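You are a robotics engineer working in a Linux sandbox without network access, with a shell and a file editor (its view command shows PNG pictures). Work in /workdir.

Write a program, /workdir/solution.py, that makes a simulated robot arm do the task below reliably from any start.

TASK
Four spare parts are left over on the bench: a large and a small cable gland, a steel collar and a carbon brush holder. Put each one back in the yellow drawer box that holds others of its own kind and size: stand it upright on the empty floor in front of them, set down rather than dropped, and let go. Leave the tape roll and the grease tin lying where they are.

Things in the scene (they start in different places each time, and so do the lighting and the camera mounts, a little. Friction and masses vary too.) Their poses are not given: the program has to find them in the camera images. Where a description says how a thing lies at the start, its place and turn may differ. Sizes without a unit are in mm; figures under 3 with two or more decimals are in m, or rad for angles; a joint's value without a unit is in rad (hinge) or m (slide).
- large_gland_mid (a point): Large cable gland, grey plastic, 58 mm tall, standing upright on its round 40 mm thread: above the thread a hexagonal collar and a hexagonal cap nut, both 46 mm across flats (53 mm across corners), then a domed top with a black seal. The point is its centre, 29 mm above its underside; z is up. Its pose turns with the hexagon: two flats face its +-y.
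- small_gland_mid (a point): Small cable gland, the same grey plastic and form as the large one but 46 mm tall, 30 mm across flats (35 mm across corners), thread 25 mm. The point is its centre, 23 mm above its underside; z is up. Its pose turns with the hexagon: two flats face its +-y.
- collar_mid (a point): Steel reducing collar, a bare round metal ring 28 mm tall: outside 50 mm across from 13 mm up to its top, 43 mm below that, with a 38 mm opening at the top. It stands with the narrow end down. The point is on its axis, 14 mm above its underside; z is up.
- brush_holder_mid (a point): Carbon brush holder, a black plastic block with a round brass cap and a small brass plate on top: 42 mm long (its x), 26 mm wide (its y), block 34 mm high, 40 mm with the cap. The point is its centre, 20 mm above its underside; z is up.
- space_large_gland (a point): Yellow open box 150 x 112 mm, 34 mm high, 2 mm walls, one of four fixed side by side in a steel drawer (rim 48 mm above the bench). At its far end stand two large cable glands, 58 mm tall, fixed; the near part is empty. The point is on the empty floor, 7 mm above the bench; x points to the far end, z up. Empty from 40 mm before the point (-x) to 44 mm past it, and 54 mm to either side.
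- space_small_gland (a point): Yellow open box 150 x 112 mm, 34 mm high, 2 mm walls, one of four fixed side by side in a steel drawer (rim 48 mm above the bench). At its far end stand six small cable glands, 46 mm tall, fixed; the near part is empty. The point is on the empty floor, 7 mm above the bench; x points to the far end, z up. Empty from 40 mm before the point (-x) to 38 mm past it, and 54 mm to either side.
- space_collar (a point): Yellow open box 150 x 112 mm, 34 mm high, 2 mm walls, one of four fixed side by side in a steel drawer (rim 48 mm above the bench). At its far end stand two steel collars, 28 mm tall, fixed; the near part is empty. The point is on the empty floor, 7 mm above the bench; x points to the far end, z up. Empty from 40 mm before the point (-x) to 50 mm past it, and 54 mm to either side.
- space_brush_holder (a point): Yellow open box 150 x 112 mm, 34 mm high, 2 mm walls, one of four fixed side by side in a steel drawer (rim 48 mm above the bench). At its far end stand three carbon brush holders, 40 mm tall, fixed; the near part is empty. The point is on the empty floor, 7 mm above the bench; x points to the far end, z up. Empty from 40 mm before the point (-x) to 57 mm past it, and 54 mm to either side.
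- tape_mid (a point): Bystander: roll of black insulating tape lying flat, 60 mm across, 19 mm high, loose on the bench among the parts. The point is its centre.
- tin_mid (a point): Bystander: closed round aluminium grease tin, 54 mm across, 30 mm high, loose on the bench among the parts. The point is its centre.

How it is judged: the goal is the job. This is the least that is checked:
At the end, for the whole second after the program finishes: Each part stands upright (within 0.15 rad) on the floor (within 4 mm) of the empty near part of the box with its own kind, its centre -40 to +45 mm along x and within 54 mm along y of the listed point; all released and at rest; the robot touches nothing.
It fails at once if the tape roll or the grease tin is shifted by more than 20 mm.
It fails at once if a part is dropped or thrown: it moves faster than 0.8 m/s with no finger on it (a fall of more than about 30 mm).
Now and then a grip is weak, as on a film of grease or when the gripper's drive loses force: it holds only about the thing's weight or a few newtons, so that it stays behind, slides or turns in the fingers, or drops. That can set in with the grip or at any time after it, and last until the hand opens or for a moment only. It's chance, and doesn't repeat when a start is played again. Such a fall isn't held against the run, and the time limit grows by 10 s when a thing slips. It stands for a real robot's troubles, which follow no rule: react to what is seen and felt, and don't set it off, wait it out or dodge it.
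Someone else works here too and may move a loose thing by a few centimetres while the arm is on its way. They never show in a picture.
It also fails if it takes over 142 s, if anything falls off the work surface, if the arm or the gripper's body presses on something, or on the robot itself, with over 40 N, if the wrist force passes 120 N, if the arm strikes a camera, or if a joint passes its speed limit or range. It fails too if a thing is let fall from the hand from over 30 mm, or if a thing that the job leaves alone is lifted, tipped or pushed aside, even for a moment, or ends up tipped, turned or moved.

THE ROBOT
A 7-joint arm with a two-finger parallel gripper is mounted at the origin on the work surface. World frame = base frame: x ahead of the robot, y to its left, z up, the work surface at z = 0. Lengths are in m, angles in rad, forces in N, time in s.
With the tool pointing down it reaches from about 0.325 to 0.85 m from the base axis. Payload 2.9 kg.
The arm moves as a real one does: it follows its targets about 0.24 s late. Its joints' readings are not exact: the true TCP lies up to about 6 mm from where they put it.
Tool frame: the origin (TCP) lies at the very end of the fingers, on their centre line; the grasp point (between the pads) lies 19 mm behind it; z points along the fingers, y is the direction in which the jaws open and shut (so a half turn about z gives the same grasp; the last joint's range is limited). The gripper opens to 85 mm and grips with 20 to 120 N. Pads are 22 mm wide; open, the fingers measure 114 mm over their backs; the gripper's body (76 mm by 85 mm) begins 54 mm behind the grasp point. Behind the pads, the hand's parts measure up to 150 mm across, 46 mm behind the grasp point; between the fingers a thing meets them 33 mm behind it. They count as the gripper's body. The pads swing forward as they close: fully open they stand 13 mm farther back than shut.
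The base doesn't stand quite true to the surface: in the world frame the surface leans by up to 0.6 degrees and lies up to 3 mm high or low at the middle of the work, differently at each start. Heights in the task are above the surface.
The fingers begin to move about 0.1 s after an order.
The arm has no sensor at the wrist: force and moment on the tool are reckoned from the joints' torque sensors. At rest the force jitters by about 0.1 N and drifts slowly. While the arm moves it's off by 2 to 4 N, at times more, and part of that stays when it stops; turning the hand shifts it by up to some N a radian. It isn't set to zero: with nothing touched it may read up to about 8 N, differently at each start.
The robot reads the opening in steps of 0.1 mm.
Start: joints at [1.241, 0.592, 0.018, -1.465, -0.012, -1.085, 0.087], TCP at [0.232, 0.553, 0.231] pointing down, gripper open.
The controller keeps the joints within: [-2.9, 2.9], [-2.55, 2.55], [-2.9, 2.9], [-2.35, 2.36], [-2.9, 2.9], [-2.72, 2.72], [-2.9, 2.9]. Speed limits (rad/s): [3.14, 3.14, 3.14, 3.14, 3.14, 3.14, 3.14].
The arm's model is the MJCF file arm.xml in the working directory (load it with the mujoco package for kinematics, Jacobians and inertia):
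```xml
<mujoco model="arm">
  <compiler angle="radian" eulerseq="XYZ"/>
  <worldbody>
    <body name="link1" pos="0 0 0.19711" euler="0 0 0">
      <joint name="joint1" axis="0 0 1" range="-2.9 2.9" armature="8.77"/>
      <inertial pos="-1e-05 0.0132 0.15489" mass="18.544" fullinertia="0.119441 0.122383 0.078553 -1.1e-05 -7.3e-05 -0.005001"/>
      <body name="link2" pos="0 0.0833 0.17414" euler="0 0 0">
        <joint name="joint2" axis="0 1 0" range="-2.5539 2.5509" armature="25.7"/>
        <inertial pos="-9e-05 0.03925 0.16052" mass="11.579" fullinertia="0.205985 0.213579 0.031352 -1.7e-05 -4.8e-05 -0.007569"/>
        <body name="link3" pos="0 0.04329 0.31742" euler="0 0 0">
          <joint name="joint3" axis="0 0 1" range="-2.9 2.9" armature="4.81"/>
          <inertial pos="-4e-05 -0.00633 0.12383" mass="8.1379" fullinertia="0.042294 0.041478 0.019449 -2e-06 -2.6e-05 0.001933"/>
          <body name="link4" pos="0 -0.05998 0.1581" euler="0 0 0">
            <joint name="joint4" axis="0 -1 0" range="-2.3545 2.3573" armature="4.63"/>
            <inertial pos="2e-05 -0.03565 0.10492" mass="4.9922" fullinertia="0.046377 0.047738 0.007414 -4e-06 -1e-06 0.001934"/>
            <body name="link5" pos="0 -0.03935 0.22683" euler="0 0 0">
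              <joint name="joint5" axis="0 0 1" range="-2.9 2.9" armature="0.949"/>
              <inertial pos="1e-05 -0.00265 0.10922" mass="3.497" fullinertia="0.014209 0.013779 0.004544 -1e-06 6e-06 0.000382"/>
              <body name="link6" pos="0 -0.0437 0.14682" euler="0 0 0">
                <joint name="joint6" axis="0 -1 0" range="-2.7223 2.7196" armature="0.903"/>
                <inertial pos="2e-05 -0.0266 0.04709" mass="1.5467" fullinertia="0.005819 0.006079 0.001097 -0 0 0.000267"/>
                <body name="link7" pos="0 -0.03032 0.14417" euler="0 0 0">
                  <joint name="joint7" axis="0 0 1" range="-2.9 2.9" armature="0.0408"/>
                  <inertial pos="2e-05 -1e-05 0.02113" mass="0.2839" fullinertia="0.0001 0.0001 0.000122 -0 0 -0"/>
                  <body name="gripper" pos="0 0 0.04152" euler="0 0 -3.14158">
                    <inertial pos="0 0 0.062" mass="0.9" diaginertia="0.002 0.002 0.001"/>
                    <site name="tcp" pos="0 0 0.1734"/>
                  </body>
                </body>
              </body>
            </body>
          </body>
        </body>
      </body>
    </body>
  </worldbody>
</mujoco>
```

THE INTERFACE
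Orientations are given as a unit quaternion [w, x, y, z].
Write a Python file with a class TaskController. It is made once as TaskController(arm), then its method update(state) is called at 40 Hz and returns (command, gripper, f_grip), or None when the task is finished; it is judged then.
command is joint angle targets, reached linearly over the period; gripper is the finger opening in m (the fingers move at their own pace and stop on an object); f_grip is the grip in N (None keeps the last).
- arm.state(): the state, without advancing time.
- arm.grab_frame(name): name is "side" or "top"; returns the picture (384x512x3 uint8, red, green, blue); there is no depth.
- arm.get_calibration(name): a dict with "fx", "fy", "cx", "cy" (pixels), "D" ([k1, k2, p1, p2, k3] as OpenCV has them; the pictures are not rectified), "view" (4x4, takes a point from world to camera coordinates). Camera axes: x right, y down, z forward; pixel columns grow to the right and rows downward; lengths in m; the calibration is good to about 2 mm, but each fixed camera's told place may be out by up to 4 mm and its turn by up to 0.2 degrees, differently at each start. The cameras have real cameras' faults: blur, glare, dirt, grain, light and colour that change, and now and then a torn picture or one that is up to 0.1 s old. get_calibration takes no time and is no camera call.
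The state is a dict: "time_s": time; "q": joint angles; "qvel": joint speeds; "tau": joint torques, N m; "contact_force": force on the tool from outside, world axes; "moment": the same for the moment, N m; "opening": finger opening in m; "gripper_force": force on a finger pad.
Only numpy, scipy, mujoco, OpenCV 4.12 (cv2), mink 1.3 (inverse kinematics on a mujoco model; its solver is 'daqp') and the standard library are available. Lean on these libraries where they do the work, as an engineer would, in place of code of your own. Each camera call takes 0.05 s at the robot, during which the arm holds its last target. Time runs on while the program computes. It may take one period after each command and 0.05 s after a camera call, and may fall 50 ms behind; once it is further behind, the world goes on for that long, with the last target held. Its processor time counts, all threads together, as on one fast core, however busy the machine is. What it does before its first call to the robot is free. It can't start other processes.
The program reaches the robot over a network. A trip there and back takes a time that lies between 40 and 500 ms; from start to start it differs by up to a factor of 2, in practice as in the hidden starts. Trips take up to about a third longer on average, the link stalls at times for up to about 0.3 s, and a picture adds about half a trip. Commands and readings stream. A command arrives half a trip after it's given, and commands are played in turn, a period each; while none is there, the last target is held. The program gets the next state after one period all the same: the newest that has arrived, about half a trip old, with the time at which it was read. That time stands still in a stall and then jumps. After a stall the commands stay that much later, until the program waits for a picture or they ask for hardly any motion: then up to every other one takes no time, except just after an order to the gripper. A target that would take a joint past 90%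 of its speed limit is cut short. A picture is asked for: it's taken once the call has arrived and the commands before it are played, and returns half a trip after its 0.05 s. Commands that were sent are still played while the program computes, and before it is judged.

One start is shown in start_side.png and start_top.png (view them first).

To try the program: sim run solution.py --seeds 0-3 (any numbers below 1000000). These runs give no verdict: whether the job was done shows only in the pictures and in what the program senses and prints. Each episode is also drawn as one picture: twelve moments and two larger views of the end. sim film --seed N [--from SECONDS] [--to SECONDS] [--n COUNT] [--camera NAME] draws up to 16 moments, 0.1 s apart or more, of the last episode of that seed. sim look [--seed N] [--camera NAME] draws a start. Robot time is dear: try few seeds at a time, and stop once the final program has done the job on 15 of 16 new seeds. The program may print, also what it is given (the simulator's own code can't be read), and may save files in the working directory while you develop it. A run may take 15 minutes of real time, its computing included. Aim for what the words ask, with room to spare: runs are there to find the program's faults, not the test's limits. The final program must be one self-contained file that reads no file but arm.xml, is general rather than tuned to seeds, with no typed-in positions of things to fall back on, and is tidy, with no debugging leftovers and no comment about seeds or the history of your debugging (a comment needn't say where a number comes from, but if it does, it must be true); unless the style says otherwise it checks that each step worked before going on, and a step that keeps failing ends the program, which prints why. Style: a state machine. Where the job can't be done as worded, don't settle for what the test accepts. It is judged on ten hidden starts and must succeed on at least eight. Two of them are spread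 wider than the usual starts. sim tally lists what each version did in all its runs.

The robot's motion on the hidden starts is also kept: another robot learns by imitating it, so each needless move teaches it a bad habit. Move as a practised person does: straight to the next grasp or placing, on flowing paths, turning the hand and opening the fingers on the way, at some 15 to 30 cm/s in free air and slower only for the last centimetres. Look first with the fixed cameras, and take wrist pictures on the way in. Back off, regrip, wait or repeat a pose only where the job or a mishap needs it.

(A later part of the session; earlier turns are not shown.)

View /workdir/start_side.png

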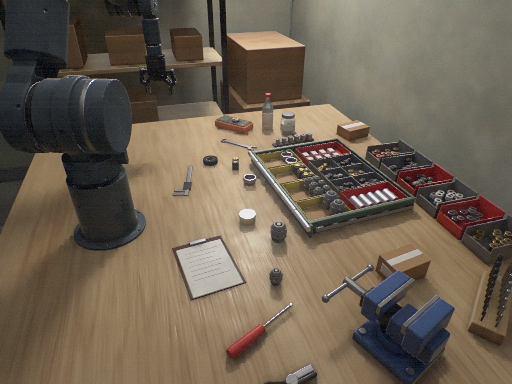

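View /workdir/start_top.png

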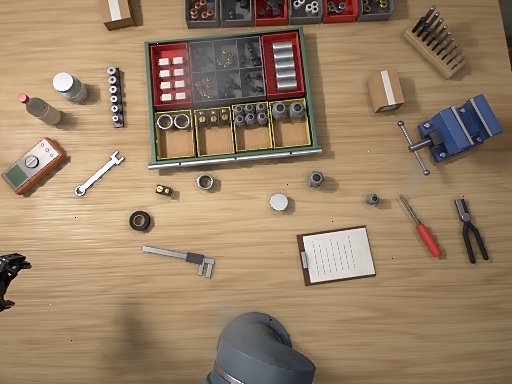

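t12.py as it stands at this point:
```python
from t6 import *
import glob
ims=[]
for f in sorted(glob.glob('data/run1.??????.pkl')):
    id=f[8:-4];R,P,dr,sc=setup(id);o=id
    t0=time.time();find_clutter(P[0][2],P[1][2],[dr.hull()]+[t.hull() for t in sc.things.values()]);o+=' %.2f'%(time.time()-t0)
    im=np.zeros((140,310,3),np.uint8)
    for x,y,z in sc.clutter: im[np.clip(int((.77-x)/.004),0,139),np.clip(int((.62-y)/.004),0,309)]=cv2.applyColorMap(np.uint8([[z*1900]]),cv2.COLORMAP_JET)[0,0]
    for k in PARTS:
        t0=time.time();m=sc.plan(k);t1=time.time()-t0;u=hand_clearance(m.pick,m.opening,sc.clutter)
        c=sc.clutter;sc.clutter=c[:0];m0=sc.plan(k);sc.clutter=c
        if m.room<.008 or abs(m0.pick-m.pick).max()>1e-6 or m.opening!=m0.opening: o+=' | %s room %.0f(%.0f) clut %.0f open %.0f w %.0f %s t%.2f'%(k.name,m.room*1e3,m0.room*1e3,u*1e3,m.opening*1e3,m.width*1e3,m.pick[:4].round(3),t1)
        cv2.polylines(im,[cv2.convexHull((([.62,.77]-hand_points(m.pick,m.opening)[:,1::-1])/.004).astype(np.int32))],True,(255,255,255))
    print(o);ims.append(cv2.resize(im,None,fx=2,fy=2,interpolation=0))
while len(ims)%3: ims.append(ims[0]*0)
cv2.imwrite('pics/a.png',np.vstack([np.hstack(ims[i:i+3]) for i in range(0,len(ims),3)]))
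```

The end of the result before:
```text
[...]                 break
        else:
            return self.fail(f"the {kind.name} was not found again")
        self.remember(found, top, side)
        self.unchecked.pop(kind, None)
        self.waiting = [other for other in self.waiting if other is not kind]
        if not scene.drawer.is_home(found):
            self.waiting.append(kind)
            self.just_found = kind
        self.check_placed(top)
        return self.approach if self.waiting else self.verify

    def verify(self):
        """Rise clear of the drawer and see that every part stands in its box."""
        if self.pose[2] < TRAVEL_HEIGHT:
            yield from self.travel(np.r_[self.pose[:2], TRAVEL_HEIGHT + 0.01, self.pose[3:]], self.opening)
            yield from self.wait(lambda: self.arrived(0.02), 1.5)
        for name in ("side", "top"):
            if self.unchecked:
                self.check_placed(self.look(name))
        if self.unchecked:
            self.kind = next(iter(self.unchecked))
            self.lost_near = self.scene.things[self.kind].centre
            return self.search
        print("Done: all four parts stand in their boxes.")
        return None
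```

View /workdir/start_side.png

View /workdir/start_top.png

View /workdir/pics/a.png

```bash
cd /workdir && cat t6.py; OMP_NUM_THREADS=1 python3 t12.py
```

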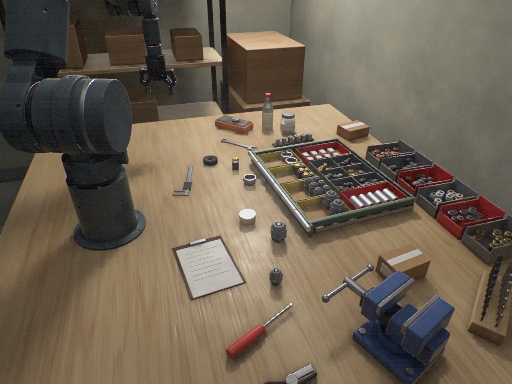

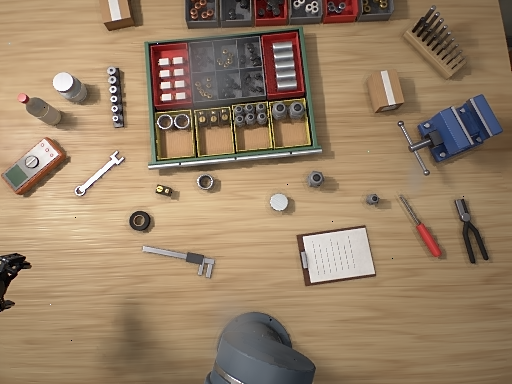

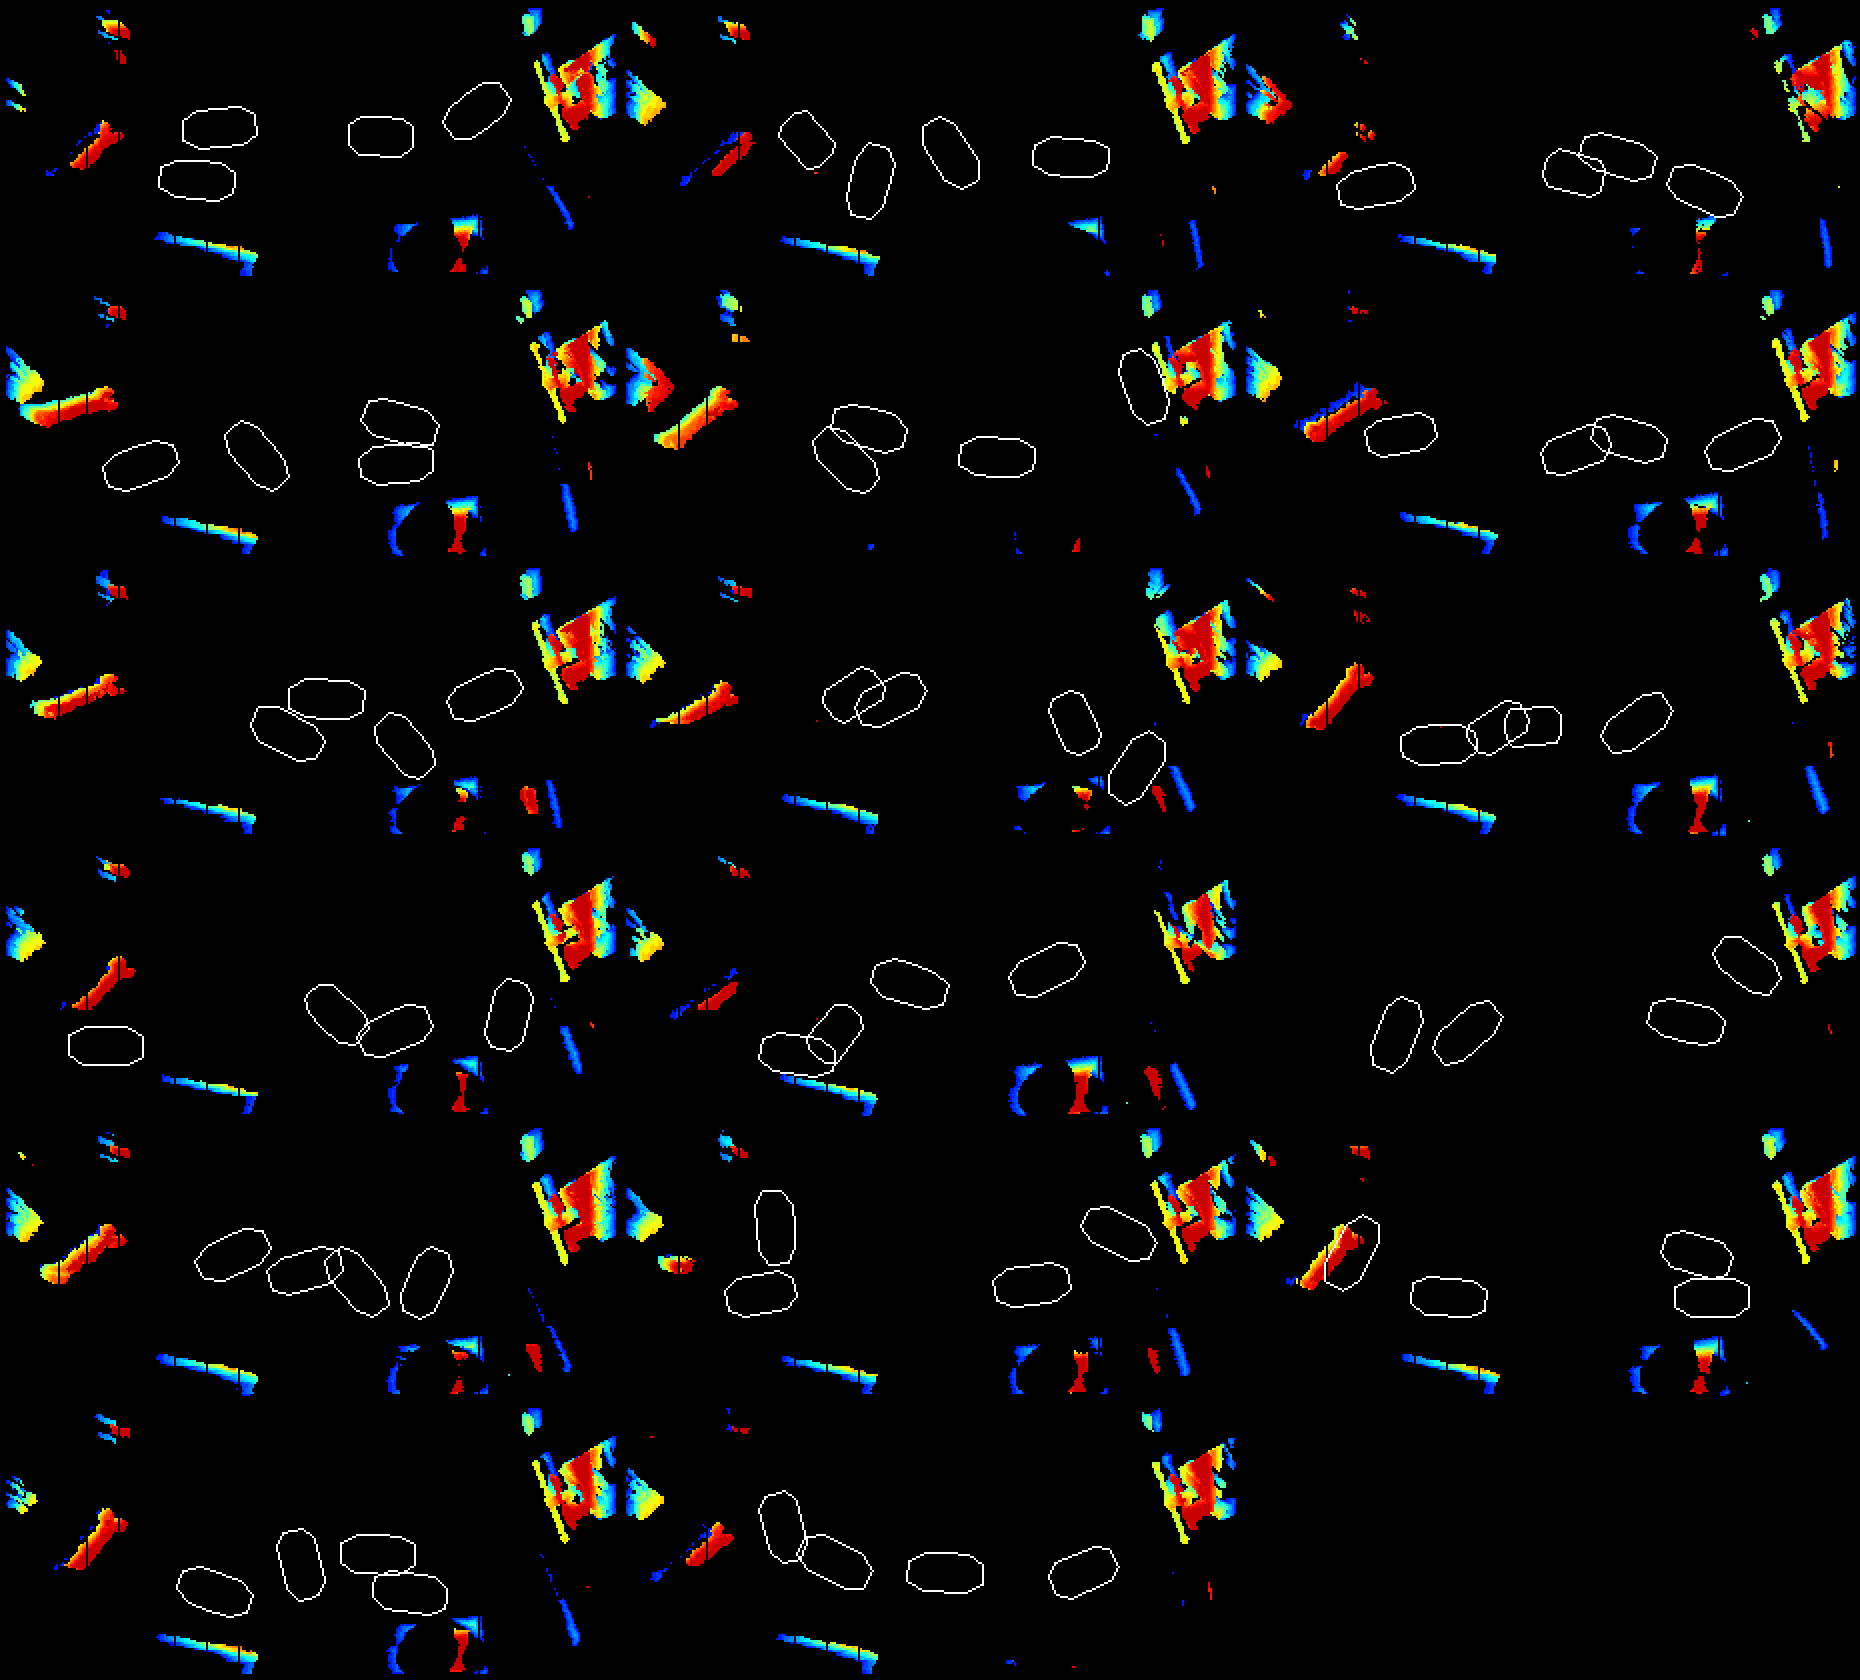

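```text
from solution import *
import pickle,time,sys
np.set_printoptions(suppress=True)
def setup(id):
    R=pickle.load(open(f'data/run{id}.pkl','rb'));F=R['frames'];K=Kinematics();C={n:Camera(R['cal'][n]) for n in('top','side')}
    top,side=Picture(C['top'],F[0][2]),Picture(C['side'],F[1][2]);dr=Drawer(top);dr.read_contents(top);th=find_things(top,side,dr)
    reconcile(top.camera,side.camera,[p for p in[(t,side.slide(t,5)) for t in th] if p[1].score>.55]);dr.align(top,.002,.012,np.arange(-.02,.021,.01));th=[top.slide(t,4) for t in th]
    B={'top':top.without(th,dr),'side':side.without(th,dr)}
    return R,[(f[0],f[1],Picture(C[f[1]],f[2],K.bodies(f[4]),B[f[1]])) for f in F],dr,Scene(dr,th,top,side)
if __name__=='__main__':
  for id in('1.105186','1.127481','1.126161','1.133598'):
    R,P,dr,sc=setup(id);print(id,[round(float(p.slide(t,2).score),2) for _,_,p in P[:2] for t in sc.things.values()])
    for k in PARTS: sc.things[k]=standing(k,dr.spot(k),dr.yaw,.007)
    for k in PARTS:
        o=''
        for t,n,p in P[2:]:
            th=sc.things[k];p.hide(sc.in_front_of(th,p.camera))
            if p.shows(th)<.6: continue
            s=p.search(th,5)
            if s.score>.3: o+=' | %s %.2f/%.2f %s'%(n[0],s.score,p.search(replace(th,lean=fallen(k)[0]).resting_on(.007),6).score,((s.centre-th.centre)[:2]*1e3).round().astype(int))
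            else: o+=' %.2f'%s.score
        print(' ',k.name,o)
  R,P,dr,sc=setup('1.1274');t0=time.time()
  for r in(45,110):
    f=find_strayed(P[13][2],P[14][2],dr,SMALL,dr.spot(SMALL),r);print(f.centre,f.yaw,f.lean,f.score,time.time()-t0)
1.105186 0.03 | large gland room 6(6) clut 120 open 65 w 53 [ 0.498 -0.142  0.018 -0.048] t0.01
1.105515 0.03
1.118945 0.03 | collar room 18(18) clut 18 open 85 w 49 [0.397 0.349 0.009 0.215] t0.01
1.119136 0.03
1.119650 0.03 | brush holder room 5(24) clut 5 open 85 w 49 [ 0.557 -0.429  0.019 -1.241] t0.06
1.126161 0.04 | collar room 13(18) clut 21 open 77 w 49 [0.46  0.298 0.009 0.189] t0.01
1.126174 0.03
1.126419 0.03 | small gland room 7(7) clut 33 open 55 w 35 [0.501 0.153 0.009 0.572] t0.01 | large gland room 7(16) clut 7 open 85 w 53 [ 0.354 -0.415  0.018  0.998] t0.01
1.127481 0.03 | brush holder room 4(18) clut -3 open 85 w 41 [0.401 0.222 0.009 0.073] t0.06 | small gland room 6(6) clut 110 open 47 w 35 [0.436 0.033 0.009 0.089] t0.01 | collar room 5(5) clut 47 open 61 w 49 [0.434 0.103 0.009 0.597] t0.01
1.127500 0.03
1.130811 0.03 | small gland room 10(24) clut 10 open 55 w 35 [0.383 0.19  0.009 0.884] t0.01
1.131485 0.02
1.132696 0.03
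1.132935 0.03 | collar room 18(18) clut 22 open 85 w 50 [ 0.541 -0.378  0.009 -0.464] t0.01
1.133598 0.03 | large gland room 4(8) clut -24 open 85 w 53 [0.504 0.395 0.028 1.051] t0.04
1.141609 0.03
1.155276 0.04
```

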